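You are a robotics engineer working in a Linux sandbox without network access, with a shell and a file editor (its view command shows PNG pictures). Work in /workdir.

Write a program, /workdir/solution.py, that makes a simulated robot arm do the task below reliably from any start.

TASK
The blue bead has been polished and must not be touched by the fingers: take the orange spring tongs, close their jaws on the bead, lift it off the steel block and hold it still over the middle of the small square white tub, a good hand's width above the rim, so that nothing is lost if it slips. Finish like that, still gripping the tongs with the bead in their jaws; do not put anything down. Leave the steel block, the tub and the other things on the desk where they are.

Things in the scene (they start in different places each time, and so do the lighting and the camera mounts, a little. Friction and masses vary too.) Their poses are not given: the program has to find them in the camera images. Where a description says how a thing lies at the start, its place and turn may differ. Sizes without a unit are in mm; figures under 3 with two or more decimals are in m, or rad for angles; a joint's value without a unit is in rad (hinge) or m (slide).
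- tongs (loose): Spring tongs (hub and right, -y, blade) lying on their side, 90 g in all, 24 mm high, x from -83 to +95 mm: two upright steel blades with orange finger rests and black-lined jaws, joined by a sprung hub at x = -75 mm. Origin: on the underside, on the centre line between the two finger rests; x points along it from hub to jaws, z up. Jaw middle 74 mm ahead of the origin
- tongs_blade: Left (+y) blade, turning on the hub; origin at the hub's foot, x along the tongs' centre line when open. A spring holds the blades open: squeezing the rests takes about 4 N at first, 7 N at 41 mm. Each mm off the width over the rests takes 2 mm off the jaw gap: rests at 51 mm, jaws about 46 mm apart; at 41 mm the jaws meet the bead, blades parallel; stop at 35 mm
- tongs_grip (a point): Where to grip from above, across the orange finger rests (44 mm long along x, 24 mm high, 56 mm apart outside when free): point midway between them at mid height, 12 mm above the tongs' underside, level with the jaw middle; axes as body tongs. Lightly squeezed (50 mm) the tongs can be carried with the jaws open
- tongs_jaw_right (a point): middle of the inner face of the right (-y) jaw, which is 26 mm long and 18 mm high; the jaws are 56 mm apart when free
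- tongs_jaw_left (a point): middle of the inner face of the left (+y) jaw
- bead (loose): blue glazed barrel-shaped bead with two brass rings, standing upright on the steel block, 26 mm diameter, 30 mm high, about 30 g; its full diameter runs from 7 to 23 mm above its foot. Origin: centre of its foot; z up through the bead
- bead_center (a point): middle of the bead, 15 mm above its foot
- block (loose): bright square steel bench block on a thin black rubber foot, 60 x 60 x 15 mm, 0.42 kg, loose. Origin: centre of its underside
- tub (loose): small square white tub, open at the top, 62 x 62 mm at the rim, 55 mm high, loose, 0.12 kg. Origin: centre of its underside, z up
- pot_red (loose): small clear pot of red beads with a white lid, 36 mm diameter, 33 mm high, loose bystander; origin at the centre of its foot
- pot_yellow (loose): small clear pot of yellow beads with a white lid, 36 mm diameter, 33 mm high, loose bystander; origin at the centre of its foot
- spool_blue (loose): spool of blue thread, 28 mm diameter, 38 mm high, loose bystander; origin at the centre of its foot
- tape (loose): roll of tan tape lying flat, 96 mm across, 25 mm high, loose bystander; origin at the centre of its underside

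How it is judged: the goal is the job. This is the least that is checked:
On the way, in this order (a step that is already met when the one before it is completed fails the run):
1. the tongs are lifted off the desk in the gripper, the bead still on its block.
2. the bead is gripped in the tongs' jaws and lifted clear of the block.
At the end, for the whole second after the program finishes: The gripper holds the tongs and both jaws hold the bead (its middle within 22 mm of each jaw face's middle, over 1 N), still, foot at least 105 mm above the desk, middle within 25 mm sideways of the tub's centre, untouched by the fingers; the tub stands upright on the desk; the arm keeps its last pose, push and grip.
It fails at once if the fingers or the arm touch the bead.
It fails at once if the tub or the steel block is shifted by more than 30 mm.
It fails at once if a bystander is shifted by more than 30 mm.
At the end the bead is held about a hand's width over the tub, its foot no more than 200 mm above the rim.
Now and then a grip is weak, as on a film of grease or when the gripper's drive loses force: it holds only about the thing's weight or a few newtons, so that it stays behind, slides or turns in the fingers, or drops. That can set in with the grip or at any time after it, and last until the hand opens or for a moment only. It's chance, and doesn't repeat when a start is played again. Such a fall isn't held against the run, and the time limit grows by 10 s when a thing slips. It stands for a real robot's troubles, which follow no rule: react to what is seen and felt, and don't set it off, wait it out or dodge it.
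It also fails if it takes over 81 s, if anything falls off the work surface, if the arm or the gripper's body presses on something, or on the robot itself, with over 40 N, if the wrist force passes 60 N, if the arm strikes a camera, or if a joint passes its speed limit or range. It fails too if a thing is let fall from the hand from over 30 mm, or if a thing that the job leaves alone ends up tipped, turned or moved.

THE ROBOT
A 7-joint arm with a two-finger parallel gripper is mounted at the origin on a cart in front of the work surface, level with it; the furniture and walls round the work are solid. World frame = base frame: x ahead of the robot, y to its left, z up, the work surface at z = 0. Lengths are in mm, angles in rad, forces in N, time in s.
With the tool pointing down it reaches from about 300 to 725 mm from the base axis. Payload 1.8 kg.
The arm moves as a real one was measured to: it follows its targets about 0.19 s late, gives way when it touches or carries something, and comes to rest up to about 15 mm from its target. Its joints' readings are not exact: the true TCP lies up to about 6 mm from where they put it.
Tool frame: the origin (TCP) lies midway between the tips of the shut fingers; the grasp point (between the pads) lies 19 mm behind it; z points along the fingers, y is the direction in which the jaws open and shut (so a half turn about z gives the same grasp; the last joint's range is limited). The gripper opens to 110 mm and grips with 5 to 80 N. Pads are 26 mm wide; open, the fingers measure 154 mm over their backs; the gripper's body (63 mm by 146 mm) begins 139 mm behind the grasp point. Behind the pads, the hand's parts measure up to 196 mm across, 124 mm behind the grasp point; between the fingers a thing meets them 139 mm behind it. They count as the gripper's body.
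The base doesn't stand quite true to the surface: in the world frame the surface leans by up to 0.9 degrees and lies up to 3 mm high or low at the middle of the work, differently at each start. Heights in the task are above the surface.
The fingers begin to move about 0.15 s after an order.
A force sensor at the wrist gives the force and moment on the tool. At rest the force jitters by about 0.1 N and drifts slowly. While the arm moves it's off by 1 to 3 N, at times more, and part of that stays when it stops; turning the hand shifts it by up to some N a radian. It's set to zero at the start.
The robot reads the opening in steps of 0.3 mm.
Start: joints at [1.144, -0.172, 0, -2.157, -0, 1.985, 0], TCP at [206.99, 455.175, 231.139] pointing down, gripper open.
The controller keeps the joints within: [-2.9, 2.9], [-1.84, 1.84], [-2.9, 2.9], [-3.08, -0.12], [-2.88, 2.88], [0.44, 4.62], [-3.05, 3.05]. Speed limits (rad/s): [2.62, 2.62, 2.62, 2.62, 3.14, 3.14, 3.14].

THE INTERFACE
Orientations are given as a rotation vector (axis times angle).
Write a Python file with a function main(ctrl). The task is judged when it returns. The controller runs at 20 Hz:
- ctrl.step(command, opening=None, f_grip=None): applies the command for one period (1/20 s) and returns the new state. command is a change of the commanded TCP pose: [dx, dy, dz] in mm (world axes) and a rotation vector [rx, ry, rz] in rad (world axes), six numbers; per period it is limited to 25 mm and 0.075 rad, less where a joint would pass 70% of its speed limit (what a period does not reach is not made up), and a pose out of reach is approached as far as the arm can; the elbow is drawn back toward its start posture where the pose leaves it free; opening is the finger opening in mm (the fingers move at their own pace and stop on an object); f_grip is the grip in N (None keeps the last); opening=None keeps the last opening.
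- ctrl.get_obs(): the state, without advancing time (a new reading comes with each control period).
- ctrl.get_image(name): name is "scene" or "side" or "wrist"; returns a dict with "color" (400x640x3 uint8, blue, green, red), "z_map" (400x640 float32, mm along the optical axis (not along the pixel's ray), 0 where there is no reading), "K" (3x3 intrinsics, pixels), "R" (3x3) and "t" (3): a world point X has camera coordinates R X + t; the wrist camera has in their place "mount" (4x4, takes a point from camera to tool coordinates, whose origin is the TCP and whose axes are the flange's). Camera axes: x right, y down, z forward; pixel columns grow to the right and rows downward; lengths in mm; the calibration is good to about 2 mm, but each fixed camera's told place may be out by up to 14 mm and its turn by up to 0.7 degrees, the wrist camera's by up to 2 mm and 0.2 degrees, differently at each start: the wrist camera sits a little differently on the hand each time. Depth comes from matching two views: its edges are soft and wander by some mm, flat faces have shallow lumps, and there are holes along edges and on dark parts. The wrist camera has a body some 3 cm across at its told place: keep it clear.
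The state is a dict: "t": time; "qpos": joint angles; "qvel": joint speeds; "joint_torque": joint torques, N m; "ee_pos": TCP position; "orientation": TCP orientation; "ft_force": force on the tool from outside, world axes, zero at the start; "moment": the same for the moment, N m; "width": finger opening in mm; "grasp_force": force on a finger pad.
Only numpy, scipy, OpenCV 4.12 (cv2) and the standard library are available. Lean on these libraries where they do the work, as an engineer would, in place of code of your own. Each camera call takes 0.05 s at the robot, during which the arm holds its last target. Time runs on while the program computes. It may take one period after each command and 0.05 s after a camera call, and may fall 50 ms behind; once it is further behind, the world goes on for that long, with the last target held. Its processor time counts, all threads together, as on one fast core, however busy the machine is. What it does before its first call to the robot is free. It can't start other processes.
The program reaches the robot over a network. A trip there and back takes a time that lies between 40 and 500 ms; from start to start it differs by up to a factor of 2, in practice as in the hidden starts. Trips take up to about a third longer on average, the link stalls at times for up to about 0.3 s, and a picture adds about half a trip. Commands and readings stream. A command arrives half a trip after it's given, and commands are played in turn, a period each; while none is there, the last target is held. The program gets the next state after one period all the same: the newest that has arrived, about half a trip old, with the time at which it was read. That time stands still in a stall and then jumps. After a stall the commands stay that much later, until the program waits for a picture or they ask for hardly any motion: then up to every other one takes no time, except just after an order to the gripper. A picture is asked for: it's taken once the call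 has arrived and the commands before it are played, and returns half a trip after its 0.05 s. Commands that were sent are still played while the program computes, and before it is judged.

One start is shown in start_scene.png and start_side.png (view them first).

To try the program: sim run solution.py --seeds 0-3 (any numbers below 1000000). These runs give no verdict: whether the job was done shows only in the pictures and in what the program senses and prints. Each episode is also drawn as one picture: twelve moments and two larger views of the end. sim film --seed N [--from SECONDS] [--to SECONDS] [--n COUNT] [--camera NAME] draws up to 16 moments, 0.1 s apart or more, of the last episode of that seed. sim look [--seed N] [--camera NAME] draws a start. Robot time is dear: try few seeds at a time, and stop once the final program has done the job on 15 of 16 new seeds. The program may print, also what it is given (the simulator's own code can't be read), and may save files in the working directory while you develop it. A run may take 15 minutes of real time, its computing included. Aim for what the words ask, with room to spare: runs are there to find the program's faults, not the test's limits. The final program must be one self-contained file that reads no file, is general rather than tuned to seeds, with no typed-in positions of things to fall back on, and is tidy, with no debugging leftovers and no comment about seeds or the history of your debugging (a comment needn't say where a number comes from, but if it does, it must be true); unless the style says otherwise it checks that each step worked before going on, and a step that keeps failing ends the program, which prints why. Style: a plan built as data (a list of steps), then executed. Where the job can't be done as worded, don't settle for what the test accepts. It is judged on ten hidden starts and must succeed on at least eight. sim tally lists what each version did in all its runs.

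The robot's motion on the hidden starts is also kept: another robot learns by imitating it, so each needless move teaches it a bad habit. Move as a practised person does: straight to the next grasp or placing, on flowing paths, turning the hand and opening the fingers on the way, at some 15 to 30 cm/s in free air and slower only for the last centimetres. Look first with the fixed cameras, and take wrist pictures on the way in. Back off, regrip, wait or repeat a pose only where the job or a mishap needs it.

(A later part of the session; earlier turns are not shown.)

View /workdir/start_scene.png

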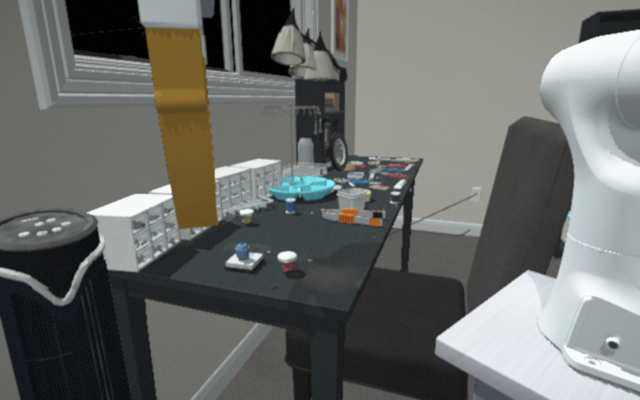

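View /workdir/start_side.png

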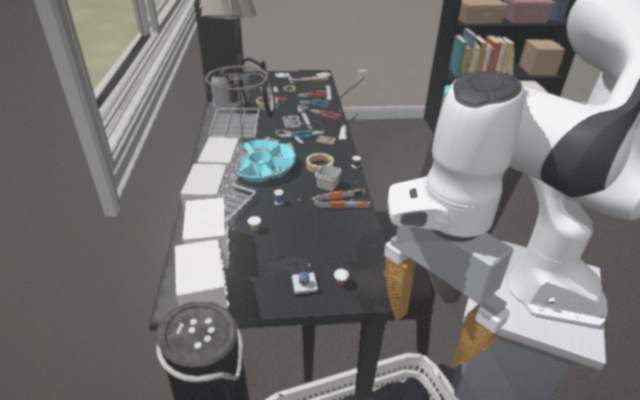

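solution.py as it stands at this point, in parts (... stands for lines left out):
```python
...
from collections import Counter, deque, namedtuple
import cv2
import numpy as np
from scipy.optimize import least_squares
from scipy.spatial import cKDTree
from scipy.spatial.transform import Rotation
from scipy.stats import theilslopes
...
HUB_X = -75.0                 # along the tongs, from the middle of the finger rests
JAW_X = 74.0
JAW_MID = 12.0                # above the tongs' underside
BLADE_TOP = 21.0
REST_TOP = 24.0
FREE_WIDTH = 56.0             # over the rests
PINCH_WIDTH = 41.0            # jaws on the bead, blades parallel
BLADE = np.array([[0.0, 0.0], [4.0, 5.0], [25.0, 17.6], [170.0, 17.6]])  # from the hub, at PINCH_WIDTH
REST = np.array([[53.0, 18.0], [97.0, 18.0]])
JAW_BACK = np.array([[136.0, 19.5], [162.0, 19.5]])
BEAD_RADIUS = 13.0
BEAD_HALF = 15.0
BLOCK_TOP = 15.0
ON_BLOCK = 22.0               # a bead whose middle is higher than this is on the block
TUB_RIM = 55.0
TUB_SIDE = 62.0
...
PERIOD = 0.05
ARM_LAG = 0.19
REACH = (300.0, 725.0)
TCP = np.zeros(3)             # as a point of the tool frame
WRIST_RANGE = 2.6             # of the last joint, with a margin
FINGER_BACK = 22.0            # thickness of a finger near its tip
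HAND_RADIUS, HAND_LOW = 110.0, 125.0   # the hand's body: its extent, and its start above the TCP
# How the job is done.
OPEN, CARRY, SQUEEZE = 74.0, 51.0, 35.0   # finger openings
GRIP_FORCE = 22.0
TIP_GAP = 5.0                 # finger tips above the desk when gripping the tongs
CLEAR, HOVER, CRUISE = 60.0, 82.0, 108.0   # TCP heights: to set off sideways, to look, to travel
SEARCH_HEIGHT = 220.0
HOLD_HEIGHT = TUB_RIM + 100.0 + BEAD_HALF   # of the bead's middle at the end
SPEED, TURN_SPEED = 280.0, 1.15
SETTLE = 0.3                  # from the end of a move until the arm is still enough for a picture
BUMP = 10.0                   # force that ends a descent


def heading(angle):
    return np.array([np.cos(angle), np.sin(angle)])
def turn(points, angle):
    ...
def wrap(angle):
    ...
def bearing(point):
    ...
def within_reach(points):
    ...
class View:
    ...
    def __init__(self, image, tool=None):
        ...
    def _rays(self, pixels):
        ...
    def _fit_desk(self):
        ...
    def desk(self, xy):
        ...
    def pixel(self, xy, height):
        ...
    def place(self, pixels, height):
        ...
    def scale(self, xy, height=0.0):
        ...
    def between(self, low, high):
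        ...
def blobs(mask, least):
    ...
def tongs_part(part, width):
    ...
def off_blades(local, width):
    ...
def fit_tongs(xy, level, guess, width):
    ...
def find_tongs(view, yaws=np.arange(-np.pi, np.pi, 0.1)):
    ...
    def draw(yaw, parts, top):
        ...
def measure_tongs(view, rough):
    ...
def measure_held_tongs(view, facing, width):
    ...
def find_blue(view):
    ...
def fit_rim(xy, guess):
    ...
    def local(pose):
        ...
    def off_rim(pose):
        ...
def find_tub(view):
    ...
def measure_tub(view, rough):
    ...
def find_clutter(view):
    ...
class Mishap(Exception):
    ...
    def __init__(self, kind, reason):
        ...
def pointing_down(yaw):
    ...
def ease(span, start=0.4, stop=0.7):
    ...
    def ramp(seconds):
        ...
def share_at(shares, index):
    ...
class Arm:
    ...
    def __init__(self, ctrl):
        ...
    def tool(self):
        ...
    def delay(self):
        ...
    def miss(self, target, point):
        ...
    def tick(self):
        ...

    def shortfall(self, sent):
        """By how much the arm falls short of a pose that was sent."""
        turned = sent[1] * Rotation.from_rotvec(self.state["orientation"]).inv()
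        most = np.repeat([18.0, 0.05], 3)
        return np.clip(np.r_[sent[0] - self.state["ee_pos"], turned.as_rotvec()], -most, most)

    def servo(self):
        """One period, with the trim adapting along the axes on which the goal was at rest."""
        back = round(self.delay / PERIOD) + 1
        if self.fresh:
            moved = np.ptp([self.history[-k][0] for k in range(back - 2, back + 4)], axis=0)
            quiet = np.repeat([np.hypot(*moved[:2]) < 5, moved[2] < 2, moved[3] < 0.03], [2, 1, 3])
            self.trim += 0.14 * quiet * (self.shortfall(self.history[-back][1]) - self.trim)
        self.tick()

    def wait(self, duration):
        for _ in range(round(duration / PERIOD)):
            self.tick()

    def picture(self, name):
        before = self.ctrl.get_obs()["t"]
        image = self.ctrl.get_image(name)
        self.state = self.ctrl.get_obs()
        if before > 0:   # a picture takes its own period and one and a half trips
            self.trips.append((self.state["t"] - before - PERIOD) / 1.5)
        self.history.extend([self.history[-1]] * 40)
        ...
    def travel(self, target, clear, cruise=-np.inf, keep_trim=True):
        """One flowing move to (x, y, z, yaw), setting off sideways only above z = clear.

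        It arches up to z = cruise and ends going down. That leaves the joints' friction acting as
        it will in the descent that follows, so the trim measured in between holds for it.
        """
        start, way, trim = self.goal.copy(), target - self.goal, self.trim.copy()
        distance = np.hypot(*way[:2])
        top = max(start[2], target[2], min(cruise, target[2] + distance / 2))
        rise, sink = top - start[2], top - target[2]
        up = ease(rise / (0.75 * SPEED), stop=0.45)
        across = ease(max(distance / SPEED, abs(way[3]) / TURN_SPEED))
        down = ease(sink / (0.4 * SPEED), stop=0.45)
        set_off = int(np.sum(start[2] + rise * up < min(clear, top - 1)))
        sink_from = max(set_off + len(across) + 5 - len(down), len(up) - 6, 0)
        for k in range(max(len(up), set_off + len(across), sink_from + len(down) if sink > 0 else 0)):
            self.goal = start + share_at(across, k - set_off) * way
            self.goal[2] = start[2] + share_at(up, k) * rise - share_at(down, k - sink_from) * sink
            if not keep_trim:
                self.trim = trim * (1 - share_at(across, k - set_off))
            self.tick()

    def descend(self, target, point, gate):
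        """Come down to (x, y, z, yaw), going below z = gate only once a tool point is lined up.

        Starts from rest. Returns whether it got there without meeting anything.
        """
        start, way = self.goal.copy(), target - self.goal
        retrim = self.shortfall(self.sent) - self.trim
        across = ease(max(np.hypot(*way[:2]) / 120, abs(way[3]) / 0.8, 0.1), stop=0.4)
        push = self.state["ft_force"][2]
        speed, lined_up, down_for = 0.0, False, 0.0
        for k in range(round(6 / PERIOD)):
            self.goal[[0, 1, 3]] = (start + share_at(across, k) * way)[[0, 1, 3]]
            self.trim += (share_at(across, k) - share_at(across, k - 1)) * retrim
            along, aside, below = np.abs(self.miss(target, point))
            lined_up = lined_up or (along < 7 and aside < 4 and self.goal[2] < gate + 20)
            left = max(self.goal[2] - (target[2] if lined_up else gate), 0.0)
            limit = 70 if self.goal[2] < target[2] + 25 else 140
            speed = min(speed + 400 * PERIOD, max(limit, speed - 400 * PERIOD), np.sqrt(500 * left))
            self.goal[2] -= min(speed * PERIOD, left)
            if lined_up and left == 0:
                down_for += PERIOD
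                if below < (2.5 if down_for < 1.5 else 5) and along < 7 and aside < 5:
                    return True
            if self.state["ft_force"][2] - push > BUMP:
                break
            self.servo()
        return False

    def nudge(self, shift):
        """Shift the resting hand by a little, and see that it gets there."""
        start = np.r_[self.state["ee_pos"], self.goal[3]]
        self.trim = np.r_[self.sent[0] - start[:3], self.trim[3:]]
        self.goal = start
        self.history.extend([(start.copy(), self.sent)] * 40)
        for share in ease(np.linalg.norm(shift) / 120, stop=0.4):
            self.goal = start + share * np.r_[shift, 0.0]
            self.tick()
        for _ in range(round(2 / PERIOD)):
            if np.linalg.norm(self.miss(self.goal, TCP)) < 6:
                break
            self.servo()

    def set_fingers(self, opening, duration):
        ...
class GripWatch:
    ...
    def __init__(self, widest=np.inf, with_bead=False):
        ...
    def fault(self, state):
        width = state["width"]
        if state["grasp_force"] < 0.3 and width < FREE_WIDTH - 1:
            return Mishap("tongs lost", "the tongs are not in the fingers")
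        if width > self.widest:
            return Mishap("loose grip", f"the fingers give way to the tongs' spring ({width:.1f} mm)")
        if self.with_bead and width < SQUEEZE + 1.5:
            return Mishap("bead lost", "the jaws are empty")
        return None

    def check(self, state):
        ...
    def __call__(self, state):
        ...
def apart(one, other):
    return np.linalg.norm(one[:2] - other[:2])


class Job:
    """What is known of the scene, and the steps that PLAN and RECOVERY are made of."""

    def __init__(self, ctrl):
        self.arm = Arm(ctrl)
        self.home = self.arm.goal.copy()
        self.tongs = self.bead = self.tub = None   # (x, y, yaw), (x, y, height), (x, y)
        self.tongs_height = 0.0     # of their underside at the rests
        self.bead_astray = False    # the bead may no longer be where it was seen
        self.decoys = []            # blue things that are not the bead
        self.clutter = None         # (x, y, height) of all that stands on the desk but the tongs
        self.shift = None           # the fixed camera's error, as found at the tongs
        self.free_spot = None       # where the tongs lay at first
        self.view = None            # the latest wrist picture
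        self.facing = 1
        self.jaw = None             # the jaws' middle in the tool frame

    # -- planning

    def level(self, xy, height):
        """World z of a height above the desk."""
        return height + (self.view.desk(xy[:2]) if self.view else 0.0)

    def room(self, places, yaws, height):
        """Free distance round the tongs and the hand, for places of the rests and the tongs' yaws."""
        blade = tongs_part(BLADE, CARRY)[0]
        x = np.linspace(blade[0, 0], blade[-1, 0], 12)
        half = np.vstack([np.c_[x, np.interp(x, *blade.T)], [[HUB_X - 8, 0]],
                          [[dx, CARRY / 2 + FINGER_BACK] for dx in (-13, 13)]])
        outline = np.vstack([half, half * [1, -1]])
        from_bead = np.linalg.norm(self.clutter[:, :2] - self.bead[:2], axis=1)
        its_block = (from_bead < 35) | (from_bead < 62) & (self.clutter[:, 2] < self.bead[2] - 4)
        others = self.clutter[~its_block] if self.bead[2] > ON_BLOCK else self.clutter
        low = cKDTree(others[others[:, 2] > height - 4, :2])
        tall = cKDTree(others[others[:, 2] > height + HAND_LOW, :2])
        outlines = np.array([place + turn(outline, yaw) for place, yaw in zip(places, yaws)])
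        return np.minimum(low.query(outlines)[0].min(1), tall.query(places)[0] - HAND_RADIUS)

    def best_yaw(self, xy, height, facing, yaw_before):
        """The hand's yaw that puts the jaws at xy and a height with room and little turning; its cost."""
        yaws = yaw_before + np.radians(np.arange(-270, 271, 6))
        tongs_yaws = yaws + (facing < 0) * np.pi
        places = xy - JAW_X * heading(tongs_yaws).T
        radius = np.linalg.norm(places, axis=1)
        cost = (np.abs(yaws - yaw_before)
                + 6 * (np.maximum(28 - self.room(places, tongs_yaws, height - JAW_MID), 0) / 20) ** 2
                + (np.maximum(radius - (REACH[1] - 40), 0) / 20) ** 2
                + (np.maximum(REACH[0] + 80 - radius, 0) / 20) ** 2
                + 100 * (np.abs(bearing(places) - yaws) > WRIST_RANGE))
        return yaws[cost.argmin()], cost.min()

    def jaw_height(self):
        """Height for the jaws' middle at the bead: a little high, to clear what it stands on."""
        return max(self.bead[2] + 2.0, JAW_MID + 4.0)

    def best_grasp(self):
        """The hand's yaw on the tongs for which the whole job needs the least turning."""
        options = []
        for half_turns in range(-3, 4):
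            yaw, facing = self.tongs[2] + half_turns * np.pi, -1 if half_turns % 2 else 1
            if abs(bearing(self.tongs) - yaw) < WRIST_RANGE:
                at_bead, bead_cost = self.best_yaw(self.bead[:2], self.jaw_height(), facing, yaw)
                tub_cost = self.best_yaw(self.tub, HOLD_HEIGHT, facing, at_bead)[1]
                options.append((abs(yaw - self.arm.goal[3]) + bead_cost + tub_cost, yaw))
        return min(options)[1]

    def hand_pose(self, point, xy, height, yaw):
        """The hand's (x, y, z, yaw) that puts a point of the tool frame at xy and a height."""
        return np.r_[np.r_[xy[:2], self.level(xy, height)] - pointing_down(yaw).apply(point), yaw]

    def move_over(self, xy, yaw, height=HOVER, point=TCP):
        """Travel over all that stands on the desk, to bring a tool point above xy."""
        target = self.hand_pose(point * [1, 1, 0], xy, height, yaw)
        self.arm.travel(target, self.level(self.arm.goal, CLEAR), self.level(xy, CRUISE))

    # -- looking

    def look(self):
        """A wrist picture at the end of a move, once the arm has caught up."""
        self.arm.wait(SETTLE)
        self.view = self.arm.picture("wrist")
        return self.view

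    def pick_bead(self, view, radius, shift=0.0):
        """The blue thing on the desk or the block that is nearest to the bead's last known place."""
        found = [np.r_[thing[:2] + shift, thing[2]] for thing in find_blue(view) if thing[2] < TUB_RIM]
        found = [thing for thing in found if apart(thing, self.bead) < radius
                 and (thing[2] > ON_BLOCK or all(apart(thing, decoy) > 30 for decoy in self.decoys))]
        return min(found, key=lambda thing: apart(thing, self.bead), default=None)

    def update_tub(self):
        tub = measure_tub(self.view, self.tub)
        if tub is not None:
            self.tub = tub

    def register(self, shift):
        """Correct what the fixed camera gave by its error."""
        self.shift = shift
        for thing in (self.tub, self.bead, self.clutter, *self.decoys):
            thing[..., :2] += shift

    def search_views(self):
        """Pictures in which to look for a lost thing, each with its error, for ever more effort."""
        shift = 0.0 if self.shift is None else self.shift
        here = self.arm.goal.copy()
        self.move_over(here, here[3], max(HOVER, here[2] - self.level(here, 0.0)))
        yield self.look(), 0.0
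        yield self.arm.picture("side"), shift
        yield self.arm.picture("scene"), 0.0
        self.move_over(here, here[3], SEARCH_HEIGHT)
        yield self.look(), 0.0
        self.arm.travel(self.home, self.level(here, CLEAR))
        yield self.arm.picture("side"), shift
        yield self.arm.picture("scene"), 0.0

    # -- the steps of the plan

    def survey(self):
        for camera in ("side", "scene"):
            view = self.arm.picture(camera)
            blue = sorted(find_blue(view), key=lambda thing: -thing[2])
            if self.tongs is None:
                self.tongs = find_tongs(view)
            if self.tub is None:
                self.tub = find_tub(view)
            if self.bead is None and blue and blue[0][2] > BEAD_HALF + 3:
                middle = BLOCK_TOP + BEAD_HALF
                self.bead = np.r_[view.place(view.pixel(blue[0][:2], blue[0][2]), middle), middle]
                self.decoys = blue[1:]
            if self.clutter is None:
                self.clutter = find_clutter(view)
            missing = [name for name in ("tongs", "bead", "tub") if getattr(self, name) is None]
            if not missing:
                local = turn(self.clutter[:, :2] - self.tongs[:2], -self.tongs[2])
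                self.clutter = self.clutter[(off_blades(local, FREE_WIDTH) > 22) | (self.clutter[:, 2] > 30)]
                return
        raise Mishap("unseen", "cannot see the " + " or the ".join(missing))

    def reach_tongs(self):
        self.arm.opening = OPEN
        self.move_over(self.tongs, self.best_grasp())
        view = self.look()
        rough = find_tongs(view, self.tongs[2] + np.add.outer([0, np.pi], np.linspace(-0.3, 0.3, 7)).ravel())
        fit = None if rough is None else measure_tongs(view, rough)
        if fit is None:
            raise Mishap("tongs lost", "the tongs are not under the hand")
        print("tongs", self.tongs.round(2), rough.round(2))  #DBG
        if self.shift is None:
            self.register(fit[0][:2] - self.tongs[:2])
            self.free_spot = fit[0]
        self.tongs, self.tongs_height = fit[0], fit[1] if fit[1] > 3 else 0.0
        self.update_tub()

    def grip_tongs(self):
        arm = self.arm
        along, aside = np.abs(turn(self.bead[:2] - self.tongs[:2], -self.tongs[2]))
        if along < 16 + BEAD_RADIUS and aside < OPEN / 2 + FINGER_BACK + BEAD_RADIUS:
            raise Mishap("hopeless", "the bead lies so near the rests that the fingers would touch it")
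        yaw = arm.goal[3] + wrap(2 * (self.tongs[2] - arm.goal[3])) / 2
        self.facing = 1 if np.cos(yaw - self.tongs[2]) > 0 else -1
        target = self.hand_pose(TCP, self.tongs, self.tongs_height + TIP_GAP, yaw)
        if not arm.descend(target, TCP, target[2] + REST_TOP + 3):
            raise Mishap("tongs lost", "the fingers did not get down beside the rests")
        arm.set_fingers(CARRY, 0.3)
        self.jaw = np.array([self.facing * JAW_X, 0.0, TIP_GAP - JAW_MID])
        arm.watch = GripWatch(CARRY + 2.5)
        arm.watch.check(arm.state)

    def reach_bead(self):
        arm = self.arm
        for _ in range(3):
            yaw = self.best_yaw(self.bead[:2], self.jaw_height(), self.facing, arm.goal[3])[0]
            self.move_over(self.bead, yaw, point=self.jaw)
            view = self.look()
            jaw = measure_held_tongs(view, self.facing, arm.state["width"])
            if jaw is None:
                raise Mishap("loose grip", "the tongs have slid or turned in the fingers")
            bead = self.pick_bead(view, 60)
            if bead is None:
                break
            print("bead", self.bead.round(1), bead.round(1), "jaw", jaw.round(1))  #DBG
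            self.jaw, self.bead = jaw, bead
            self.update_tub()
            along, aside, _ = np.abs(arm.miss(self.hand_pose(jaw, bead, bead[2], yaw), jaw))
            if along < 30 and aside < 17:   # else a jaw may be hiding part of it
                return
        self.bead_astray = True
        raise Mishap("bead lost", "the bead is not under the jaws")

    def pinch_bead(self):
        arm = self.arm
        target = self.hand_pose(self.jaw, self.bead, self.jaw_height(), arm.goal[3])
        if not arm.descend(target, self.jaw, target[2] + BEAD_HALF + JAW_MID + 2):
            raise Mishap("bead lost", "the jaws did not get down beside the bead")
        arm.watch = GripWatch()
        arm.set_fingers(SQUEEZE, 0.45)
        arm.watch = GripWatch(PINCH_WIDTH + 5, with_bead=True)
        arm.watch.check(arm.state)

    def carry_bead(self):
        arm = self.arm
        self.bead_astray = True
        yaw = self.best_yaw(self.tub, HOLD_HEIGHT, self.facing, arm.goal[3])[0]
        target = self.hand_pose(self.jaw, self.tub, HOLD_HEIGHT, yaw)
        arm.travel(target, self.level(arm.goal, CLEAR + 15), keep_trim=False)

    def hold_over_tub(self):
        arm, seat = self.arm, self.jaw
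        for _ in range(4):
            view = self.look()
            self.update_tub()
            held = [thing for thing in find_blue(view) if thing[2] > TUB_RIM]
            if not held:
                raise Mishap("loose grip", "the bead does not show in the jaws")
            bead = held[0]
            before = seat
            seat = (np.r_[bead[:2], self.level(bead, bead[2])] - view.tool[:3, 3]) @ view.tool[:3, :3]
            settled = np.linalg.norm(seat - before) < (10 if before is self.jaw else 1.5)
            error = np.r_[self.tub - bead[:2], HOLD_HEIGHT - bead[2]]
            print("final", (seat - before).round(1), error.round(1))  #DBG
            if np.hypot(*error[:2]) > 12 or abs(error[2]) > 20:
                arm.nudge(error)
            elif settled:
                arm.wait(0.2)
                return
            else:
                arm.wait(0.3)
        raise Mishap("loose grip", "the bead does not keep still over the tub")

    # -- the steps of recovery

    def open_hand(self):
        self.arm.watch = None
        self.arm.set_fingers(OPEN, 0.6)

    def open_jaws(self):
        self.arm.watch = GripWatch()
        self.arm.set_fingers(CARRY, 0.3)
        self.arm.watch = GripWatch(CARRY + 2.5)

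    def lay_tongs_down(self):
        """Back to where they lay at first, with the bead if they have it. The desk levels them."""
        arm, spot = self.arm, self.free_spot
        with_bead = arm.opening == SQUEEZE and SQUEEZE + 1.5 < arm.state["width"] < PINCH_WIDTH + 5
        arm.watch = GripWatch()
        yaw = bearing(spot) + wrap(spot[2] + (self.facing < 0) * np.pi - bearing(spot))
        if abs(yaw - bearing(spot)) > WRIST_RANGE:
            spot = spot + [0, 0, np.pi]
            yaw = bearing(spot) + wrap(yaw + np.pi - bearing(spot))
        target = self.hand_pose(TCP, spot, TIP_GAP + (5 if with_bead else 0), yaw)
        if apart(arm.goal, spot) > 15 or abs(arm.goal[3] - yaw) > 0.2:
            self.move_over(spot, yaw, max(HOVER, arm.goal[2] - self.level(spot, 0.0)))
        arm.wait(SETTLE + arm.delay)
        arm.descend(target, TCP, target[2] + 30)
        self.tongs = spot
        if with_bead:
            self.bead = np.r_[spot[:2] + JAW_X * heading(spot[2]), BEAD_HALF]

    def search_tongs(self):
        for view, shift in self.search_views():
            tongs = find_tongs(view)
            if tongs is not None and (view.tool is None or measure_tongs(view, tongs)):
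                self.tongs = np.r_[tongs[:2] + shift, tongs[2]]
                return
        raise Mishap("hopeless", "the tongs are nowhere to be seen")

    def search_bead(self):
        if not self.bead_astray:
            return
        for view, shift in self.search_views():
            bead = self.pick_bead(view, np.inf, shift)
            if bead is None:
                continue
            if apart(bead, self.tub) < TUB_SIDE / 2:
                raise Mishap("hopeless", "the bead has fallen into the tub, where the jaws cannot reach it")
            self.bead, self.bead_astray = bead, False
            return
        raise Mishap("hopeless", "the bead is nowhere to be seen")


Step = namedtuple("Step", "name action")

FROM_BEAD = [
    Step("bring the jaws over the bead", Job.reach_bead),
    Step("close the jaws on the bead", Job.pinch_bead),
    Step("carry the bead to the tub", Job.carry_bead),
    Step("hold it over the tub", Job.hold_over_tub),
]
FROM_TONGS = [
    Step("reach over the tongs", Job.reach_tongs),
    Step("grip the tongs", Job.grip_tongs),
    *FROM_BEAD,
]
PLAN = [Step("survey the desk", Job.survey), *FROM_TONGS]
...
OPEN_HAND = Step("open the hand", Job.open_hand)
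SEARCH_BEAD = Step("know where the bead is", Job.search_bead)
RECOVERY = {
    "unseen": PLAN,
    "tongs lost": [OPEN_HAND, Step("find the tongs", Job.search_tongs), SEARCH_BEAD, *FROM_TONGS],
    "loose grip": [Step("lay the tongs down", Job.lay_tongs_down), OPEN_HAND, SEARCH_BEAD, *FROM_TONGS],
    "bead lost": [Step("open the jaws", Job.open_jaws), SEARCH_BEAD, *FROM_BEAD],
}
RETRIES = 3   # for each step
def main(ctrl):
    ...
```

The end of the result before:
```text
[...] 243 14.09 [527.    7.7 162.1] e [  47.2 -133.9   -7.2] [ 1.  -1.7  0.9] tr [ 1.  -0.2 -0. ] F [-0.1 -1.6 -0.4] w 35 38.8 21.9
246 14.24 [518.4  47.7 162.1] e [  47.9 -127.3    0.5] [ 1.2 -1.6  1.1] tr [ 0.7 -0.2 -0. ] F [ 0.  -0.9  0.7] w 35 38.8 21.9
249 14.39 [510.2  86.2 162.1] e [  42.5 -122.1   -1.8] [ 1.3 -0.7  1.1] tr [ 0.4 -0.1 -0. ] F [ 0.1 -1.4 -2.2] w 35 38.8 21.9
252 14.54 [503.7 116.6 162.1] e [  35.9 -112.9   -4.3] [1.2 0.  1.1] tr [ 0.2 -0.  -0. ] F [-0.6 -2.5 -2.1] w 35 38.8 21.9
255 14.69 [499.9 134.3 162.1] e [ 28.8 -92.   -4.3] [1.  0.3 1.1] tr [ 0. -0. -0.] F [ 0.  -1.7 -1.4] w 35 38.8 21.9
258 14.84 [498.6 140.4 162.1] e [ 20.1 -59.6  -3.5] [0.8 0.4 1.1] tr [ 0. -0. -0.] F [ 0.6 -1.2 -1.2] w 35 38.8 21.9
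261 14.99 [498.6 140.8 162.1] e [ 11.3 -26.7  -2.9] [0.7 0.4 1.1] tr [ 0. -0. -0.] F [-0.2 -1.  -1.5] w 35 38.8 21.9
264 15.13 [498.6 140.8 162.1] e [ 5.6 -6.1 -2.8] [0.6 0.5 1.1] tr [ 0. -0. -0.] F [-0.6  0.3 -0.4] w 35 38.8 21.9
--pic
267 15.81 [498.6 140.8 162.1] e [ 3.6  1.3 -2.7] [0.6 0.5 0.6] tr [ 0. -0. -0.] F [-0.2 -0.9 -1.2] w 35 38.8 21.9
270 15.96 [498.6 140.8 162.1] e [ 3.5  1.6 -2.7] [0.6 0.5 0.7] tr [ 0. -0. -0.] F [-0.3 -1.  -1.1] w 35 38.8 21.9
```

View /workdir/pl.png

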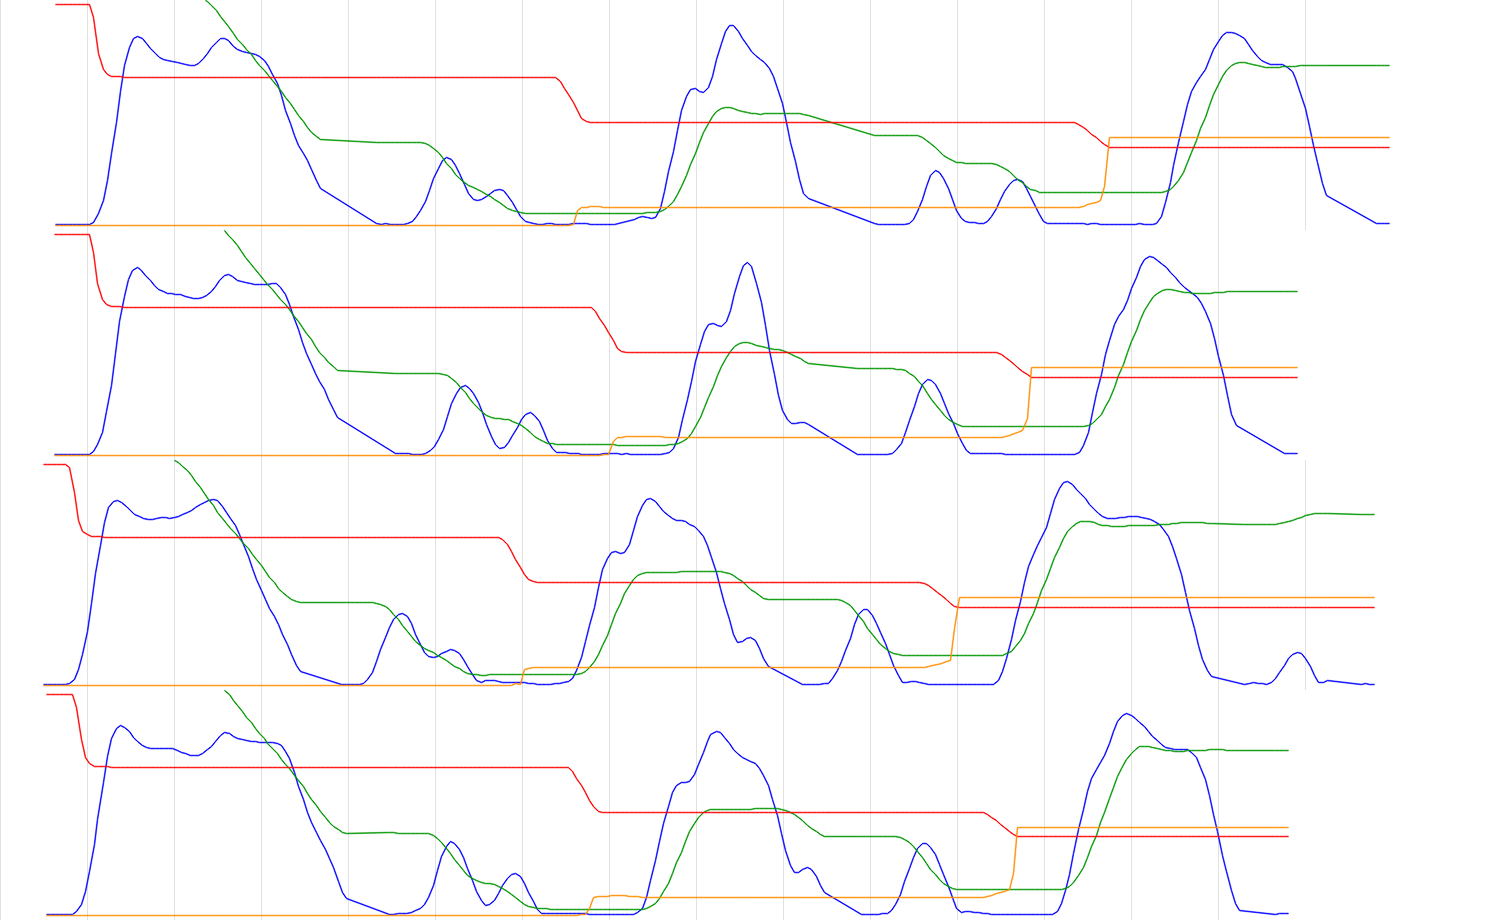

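```bash
cd /workdir; python3 - <<'E'
s=open('solution.py').read()
a=s.index('    def servo(self):'); b=s.index('    def wait(self')
s=s[:a]+'''    def servo(self):
        """One period, with the trim adapting along the axes on which the goal was at rest.

        Returns by how much the trim is still wrong sideways.
        """
        back = round(self.delay / PERIOD) + 1
        moved = np.ptp([self.history[-k][0] for k in range(back - 2, back + 4)], axis=0)
        quiet = np.repeat([np.hypot(*moved[:2]) < 5, moved[2] < 2, moved[3] < 0.03], [2, 1, 3])
        wrong = quiet * (self.shortfall(self.history[-back][1]) - self.trim)
        if self.fresh:
            self.trim += 0.14 * wrong
        self.tick()
        return np.hypot(*wrong[:2])

'''+s[b:]
a=s.index('    def descend('); b=s.index('    def nudge(')
s=s[:a]+'''    def descend(self, target, point, gate):
        """Come down to (x, y, z, yaw), going below z = gate only if the hand keeps to its line.

        Starts from rest. Returns whether a tool point got there without meeting anything.
        """
        start, way = self.goal.copy(), target - self.goal
        retrim = self.shortfall(self.sent) - self.trim
        across = ease(max(np.hypot(*way[:2]) / 120, abs(way[3]) / 0.8, 0.1), stop=0.4)
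        push = self.state["ft_force"][2]
        speed, astray, lined_up, down_for = 0.0, 0.0, False, 0.0
        for k in range(round(6 / PERIOD)):
            self.goal[[0, 1, 3]] = (start + share_at(across, k) * way)[[0, 1, 3]]
            self.trim += (share_at(across, k) - share_at(across, k - 1)) * retrim
            if not lined_up or self.goal[2] > gate + 10:
                lined_up = k >= len(across) - 1 and astray < 5
            left = max(self.goal[2] - (target[2] if lined_up else gate), 0.0)
            limit = 70 if self.goal[2] < target[2] + 25 else 130
            speed = min(speed + 350 * PERIOD, max(limit, speed - 350 * PERIOD), np.sqrt(600 * left))
            self.goal[2] -= min(speed * PERIOD, left)
            if lined_up and left == 0:
                down_for += PERIOD
                along, aside, below = np.abs(self.miss(target, point))
                still_sinking = down_for < self.delay
                if below < (6 if still_sinking else 3 + down_for) and along < 7 and aside < 5:
                    return True
            if self.state["ft_force"][2] - push > BUMP or down_for > 2:
                break
            astray = self.servo()
        return False

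'''+s[b:]
s=s.replace("SPEED, TURN_SPEED = 280.0","SPEED, TURN_SPEED = 255.0").replace("sink / (0.4 * SPEED)","sink / (0.33 * SPEED)")
open('solution.py','w').write(s)
E
cat > fault.txt <<'E'
_F={548685:('grip_tongs',0,'weak'),563784:('reach_bead',1.3,'drop'),561942:('carry_bead',1.0,'weak'),529834:('carry_bead',0.35,'weak'),
    562281:('pinch_bead',0.9,'drop'),557828:('hold_over_tub',0,'raise')}
_F.update(_EXTRA)
_S=dict(stage=None,n=0,on=False,done=False,k=0)
def _wrapstep(st):
    def act(job):
        _S.update(stage=st.action.__name__,n=0)
        F=_F.get(int(job.arm.ctrl.pics[0][1]['t'][0]*1000)) if job.arm.ctrl.pics else None
        if F and F[2]=='raise' and F[0]==_S['stage'] and not _S['done']:
            _S['done']=True; job.look(); raise Mishap('loose grip','INJECTED')
        st.action(job)
    return Step(st.name,act)
PLAN=[_wrapstep(x) for x in PLAN]; RECOVERY={k:[_wrapstep(x) for x in v] for k,v in RECOVERY.items()}
def _fault(s,o,f):
    F=_F.get(int(s.pics[0][1]['t'][0]*1000)); _S['n']+=1
    if not F or _S['done'] or F[2]=='raise': return o,f
    if not _S['on'] and _S['stage']==F[0] and _S['n']*.05>=F[1] and o<60: _S['on']=True; print('INJECT',F)
    if _S['on']:
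        _S['k']+=1
        if F[2]=='weak':
            if o>65: _S['done']=True; return o,f
            return o,3.0
        if F[2]=='blip':
            if _S['k']>6: _S['done']=True
            return o,3.0
        if _S['k']>6: _S['done']=True
        return 66,f
    return o,f
E
mk(){ (cat solution.py; echo "_EXTRA={}"; sed '/#FAULT/r fault.txt' wrap.txt) > devf.py; }; mk; sim run devf.py --seeds 10,11,13,23,15,18 | grep -v "^    tub \["
```

```text
seed 10: ran (31.35 s, 0.39 s of it while the program computed)
  peaks (forces smoothed over 0.04 s; joint_speed as a share of its limit): {'wrist_N': 4.65, 'joint_speed': 0.29}
  printed:
      0.3 s  survey the desk: done
    fit [647.03  26.66  -1.13] -0.5 0.014 11 1010 0.88
    tongs [646.06  38.32  -1.14] [646.78  24.82  -1.14]
      4.6 s  reach over the tongs: done
    INJECT ('grip_tongs', 0, 'weak')
      6.7 s  grip the tongs: done
    fit [-3.4  -0.1   0.02] -5.1 0.021 11 333 0.79
    bead [ 641.6 -200.3   30. ] [ 640.  -199.1   30.5] jaw [-70.6   1.1  -8.4]
      9.5 s  bring the jaws over the bead: done
     12.4 s  close the jaws on the bead: the fingers give way to the tongs' spring (46.7 mm)
     16.4 s  lay the tongs down: done
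     17.5 s  open the hand: done
     17.5 s  know where the bead is: done
    fit [649.9   27.27  -1.12] -0.5 0.007 11 982 0.87
    tongs [647.03  26.66  -1.13] [649.52  25.78  -1.13]
     19.2 s  reach over the tongs: done
     21.7 s  grip the tongs: done
    fit [-3.18  0.12 -0.  ] -7.6 0.02 11 318 0.78
    bead [ 640.  -199.1   30.5] [ 640.3 -198.5   30.3] jaw [-70.8  -0.2  -5.9]
     24.5 s  bring the jaws over the bead: done
     26.5 s  close the jaws on the bead: done
     28.7 s  carry the bead to the tub: done
    final [-1.4 -0.3  0.7] [0.  2.6 9.5]
     29.7 s  hold it over the tub: done
    d/r_548685_18660.pkl
seed 11: ran (23.46 s, 0.57 s of it while the program computed)
  peaks (forces smoothed over 0.04 s; joint_speed as a share of its limit): {'wrist_N': 2.45, 'joint_speed': 0.22}
  printed:
      0.3 s  survey the desk: done
    fit [634.26 -55.68  -2.55] -0.3 0.012 11 999 0.89
    tongs [646.85 -52.71  -2.54] [631.83 -56.21  -2.54]
      4.6 s  reach over the tongs: done
      6.6 s  grip the tongs: done
    INJECT ('reach_bead', 1.3, 'drop')
      8.3 s  bring the jaws over the bead: the fingers give way to the tongs' spring (65.1 mm)
      8.7 s  lay the tongs down: the tongs are not in the fingers
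      9.7 s  open the hand: done
    fit [655.66 102.93  -1.94] 12.6 -0.041 11 1279 0.65
     10.8 s  find the tongs: done
     10.8 s  know where the bead is: done
    fit [654.42 101.22  -1.95] 12.5 -0.047 11 1438 0.67
    tongs [656.35  99.61  -1.94] [653.69 100.54  -1.94]
     12.6 s  reach over the tongs: done
     14.5 s  grip the tongs: done
    fit [-2.79  1.78  0.02] -4.0 -0.06 11 292 0.64
    bead [663.6 156.9  30. ] [674.6 148.7  30.9] jaw [-71.2   3.   -3.6]
     16.9 s  bring the jaws over the bead: done
     18.7 s  close the jaws on the bead: done
     21.1 s  carry the bead to the tub: done
    final [0.6 0.5 3.1] [-0.   2.7  3.1]
     21.9 s  hold it over the tub: done
    d/r_563784_18662.pkl
seed 13: ran (33.06 s, 0.39 s of it while the program computed)
  peaks (forces smoothed over 0.04 s; joint_speed as a share of its limit): {'wrist_N': 4.51, 'joint_speed': 0.18}
  printed:
      0.2 s  survey the desk: done
    fit [5.5772e+02 4.9200e+01 2.7000e-01] -0.0 0.011 11 1358 0.87
    tongs [5.4532e+02 5.0810e+01 2.6000e-01] [5.5682e+02 4.8970e+01 2.6000e-01]
      4.0 s  reach over the tongs: done
      5.9 s  grip the tongs: done
    fit [-3.13  2.34  0.01] -6.6 0.027 11 429 0.73
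    bead [ 658.7 -273.    30. ] [ 654.5 -271.6   31.2] jaw [70.9  3.4 -7.4]
      9.1 s  bring the jaws over the bead: done
     11.0 s  close the jaws on the bead: done
    INJECT ('carry_bead', 1.0, 'weak')
     12.3 s  carry the bead to the tub: the fingers give way to the tongs' spring (46.1 mm)
     16.0 s  lay the tongs down: done
     16.9 s  open the hand: done
     18.8 s  know where the bead is: done
    fit [5.5369e+02 4.3690e+01 2.6000e-01] -0.2 0.009 11 1224 0.86
    tongs [5.5772e+02 4.9200e+01 2.7000e-01] [5.5195e+02 4.3660e+01 2.7000e-01]
     19.8 s  reach over the tongs: done
     22.1 s  grip the tongs: done
    fit [0.8  2.48 0.  ] -9.6 0.023 11 439 0.77
    bead [ 702.4 -167.7   22.9] [ 706.1 -184.8   13. ] jaw [74.8  2.5 -4.2]
     25.1 s  bring the jaws over the bead: done
     26.8 s  close the jaws on the bead: done
     29.4 s  carry the bead to the tub: done
    final [-2.7  0.2  4.7] [11.  -5.2 13.3]
    final [ 0.1 -0.1  0. ] [-4.8  0.9 -0.4]
     31.6 s  hold it over the tub: done
    d/r_561942_18666.pkl
seed 23: ran (33.83 s, 0.39 s of it while the program computed)
  peaks (forces smoothed over 0.04 s; joint_speed as a share of its limit): {'wrist_N': 4.1, 'joint_speed': 0.2}
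  printed:
      0.4 s  survey the desk: done
    fit [618.05  78.89   0.76] -0.3 0.008 11 1327 0.89
    tongs [614.79  74.94   0.76] [616.18  77.24   0.76]
      4.4 s  reach over the tongs: done
      6.5 s  grip the tongs: done
    fit [-3.96  1.6   0.01] -5.0 0.02 11 437 0.74
    bead [ 630.3 -144.5   30. ] [ 622.6 -144.9   31.2] jaw [70.   2.7 -8.5]
      9.9 s  bring the jaws over the bead: done
     11.9 s  close the jaws on the bead: done
    INJECT ('carry_bead', 0.35, 'weak')
     12.7 s  carry the bead to the tub: the fingers give way to the tongs' spring (46.4 mm)
     16.8 s  lay the tongs down: done
     17.8 s  open the hand: done
     20.1 s  know where the bead is: done
    fit [620.89  73.78   0.74] -0.5 0.009 11 1241 0.87
    tongs [618.05  78.89   0.76] [619.99  71.95   0.76]
     21.3 s  reach over the tongs: done
     23.6 s  grip the tongs: done
    fit [ 0.03  1.91 -0.  ] -9.5 0.031 11 449 0.76
    bead [ 631.2 -150.4   24.4] [ 622.1 -143.6   31.2] jaw [74.   1.7 -4.8]
     26.8 s  bring the jaws over the bead: done
     28.9 s  close the jaws on the bead: done
     31.2 s  carry the bead to the tub: done
    final [ 0.7 -0.2  1.6] [-1.5 -2.9  9.2]
     32.2 s  hold it over the tub: done
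    d/r_529834_18669.pkl
seed 15: ran (35.0 s, 0.34 s of it while the program computed)
  peaks (forces smoothed over 0.04 s; joint_speed as a share of its limit): {'wrist_N': 8.04, 'joint_speed': 0.37}
  printed:
      0.3 s  survey the desk: done
    fit [509.61  -5.76  -0.84] -0.6 0.01 11 966 0.88
    tongs [501.61  -5.22  -0.84] [510.04  -7.59  -0.84]
      4.2 s  reach over the tongs: done
      6.3 s  grip the tongs: done
    fit [-4.25 -0.5   0.01] -6.2 0.038 11 305 0.79
    bead [620.6 270.4  30. ] [622.6 270.6  31. ] jaw [-69.8  -0.   -8.6]
      9.7 s  bring the jaws over the bead: done
    INJECT ('pinch_bead', 0.9, 'drop')
     11.8 s  close the jaws on the bead: the jaws are empty
     12.5 s  open the jaws: done
     12.5 s  know where the bead is: done
    fit [-3.93  0.01 -0.02] -30.9 0.781 6 264 0.81
     14.1 s  bring the jaws over the bead: the tongs have slid or turned in the fingers
     19.7 s  lay the tongs down: done
     20.8 s  open the hand: done
     20.8 s  know where the bead is: done
    fit [505.25   1.43  -0.84] -0.1 0.011 11 1172 0.86
    tongs [509.61  -5.76  -0.84] [ 5.0704e+02  2.7000e-01 -8.4000e-01]
     22.4 s  reach over the tongs: done
     24.9 s  grip the tongs: done
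    fit [-1.89 -0.37 -0.01] -9.9 0.029 11 293 0.81
    bead [622.6 270.6  31. ] [625.5 270.5  31. ] jaw [-72.1  -1.1  -4.2]
     28.2 s  bring the jaws over the bead: done
     30.3 s  close the jaws on the bead: done
     32.5 s  carry the bead to the tub: done
    final [ 5.8 -0.3  4.6] [ 5.2 -0.7  1.8]
     33.4 s  hold it over the tub: done
    d/r_562281_18692.pkl
seed 18: ran (32.5 s, 0.34 s of it while the program computed)
  peaks (forces smoothed over 0.04 s; joint_speed as a share of its limit): {'wrist_N': 2.72, 'joint_speed': 0.39}
  printed:
      0.3 s  survey the desk: done
    fit [506.92  88.31  -0.75] -0.6 0.014 11 1058 0.88
    tongs [502.47  97.4   -0.74] [507.87  87.72  -0.74]
      4.1 s  reach over the tongs: done
      6.1 s  grip the tongs: done
    fit [-4.43  1.43  0.02] -6.0 0.046 11 336 0.78
    bead [703.2  72.2  30. ] [703.5  73.5  30.7] jaw [-69.6   2.9  -9.4]
      8.7 s  bring the jaws over the bead: done
     10.7 s  close the jaws on the bead: done
     12.7 s  carry the bead to the tub: done
     13.4 s  hold it over the tub: INJECTED
     17.6 s  lay the tongs down: done
     18.7 s  open the hand: done
     20.3 s  know where the bead is: done
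    fit [504.25  88.98  -0.74] -0.6 0.008 11 1002 0.85
    tongs [506.92  88.31  -0.75] [506.5   88.12  -0.75]
     21.4 s  reach over the tongs: done
     23.8 s  grip the tongs: done
    fit [-2.51  1.62  0.01] -10.8 0.04 11 312 0.78
    bead [557.6  41.6  15.7] [557.3  42.1  15.7] jaw [-71.5   2.4  -4.2]
     26.0 s  bring the jaws over the bead: done
     28.0 s  close the jaws on the bead: done
     30.0 s  carry the bead to the tub: done
    final [-2.8  0.1  1.8] [-2.   2.8  2.8]
     30.9 s  hold it over the tub: done
    d/r_557828_18692.pkl
seed 10 drawn, picture: /workdir/pics/film_25_10.png
seed 11 drawn, picture: /workdir/pics/film_25_11.png
seed 13 drawn, picture: /workdir/pics/film_25_13.png
seed 15 drawn, picture: /workdir/pics/film_25_15.png
seed 18 drawn, picture: /workdir/pics/film_25_18.png
seed 23 drawn, picture: /workdir/pics/film_25_23.png
6 run
```

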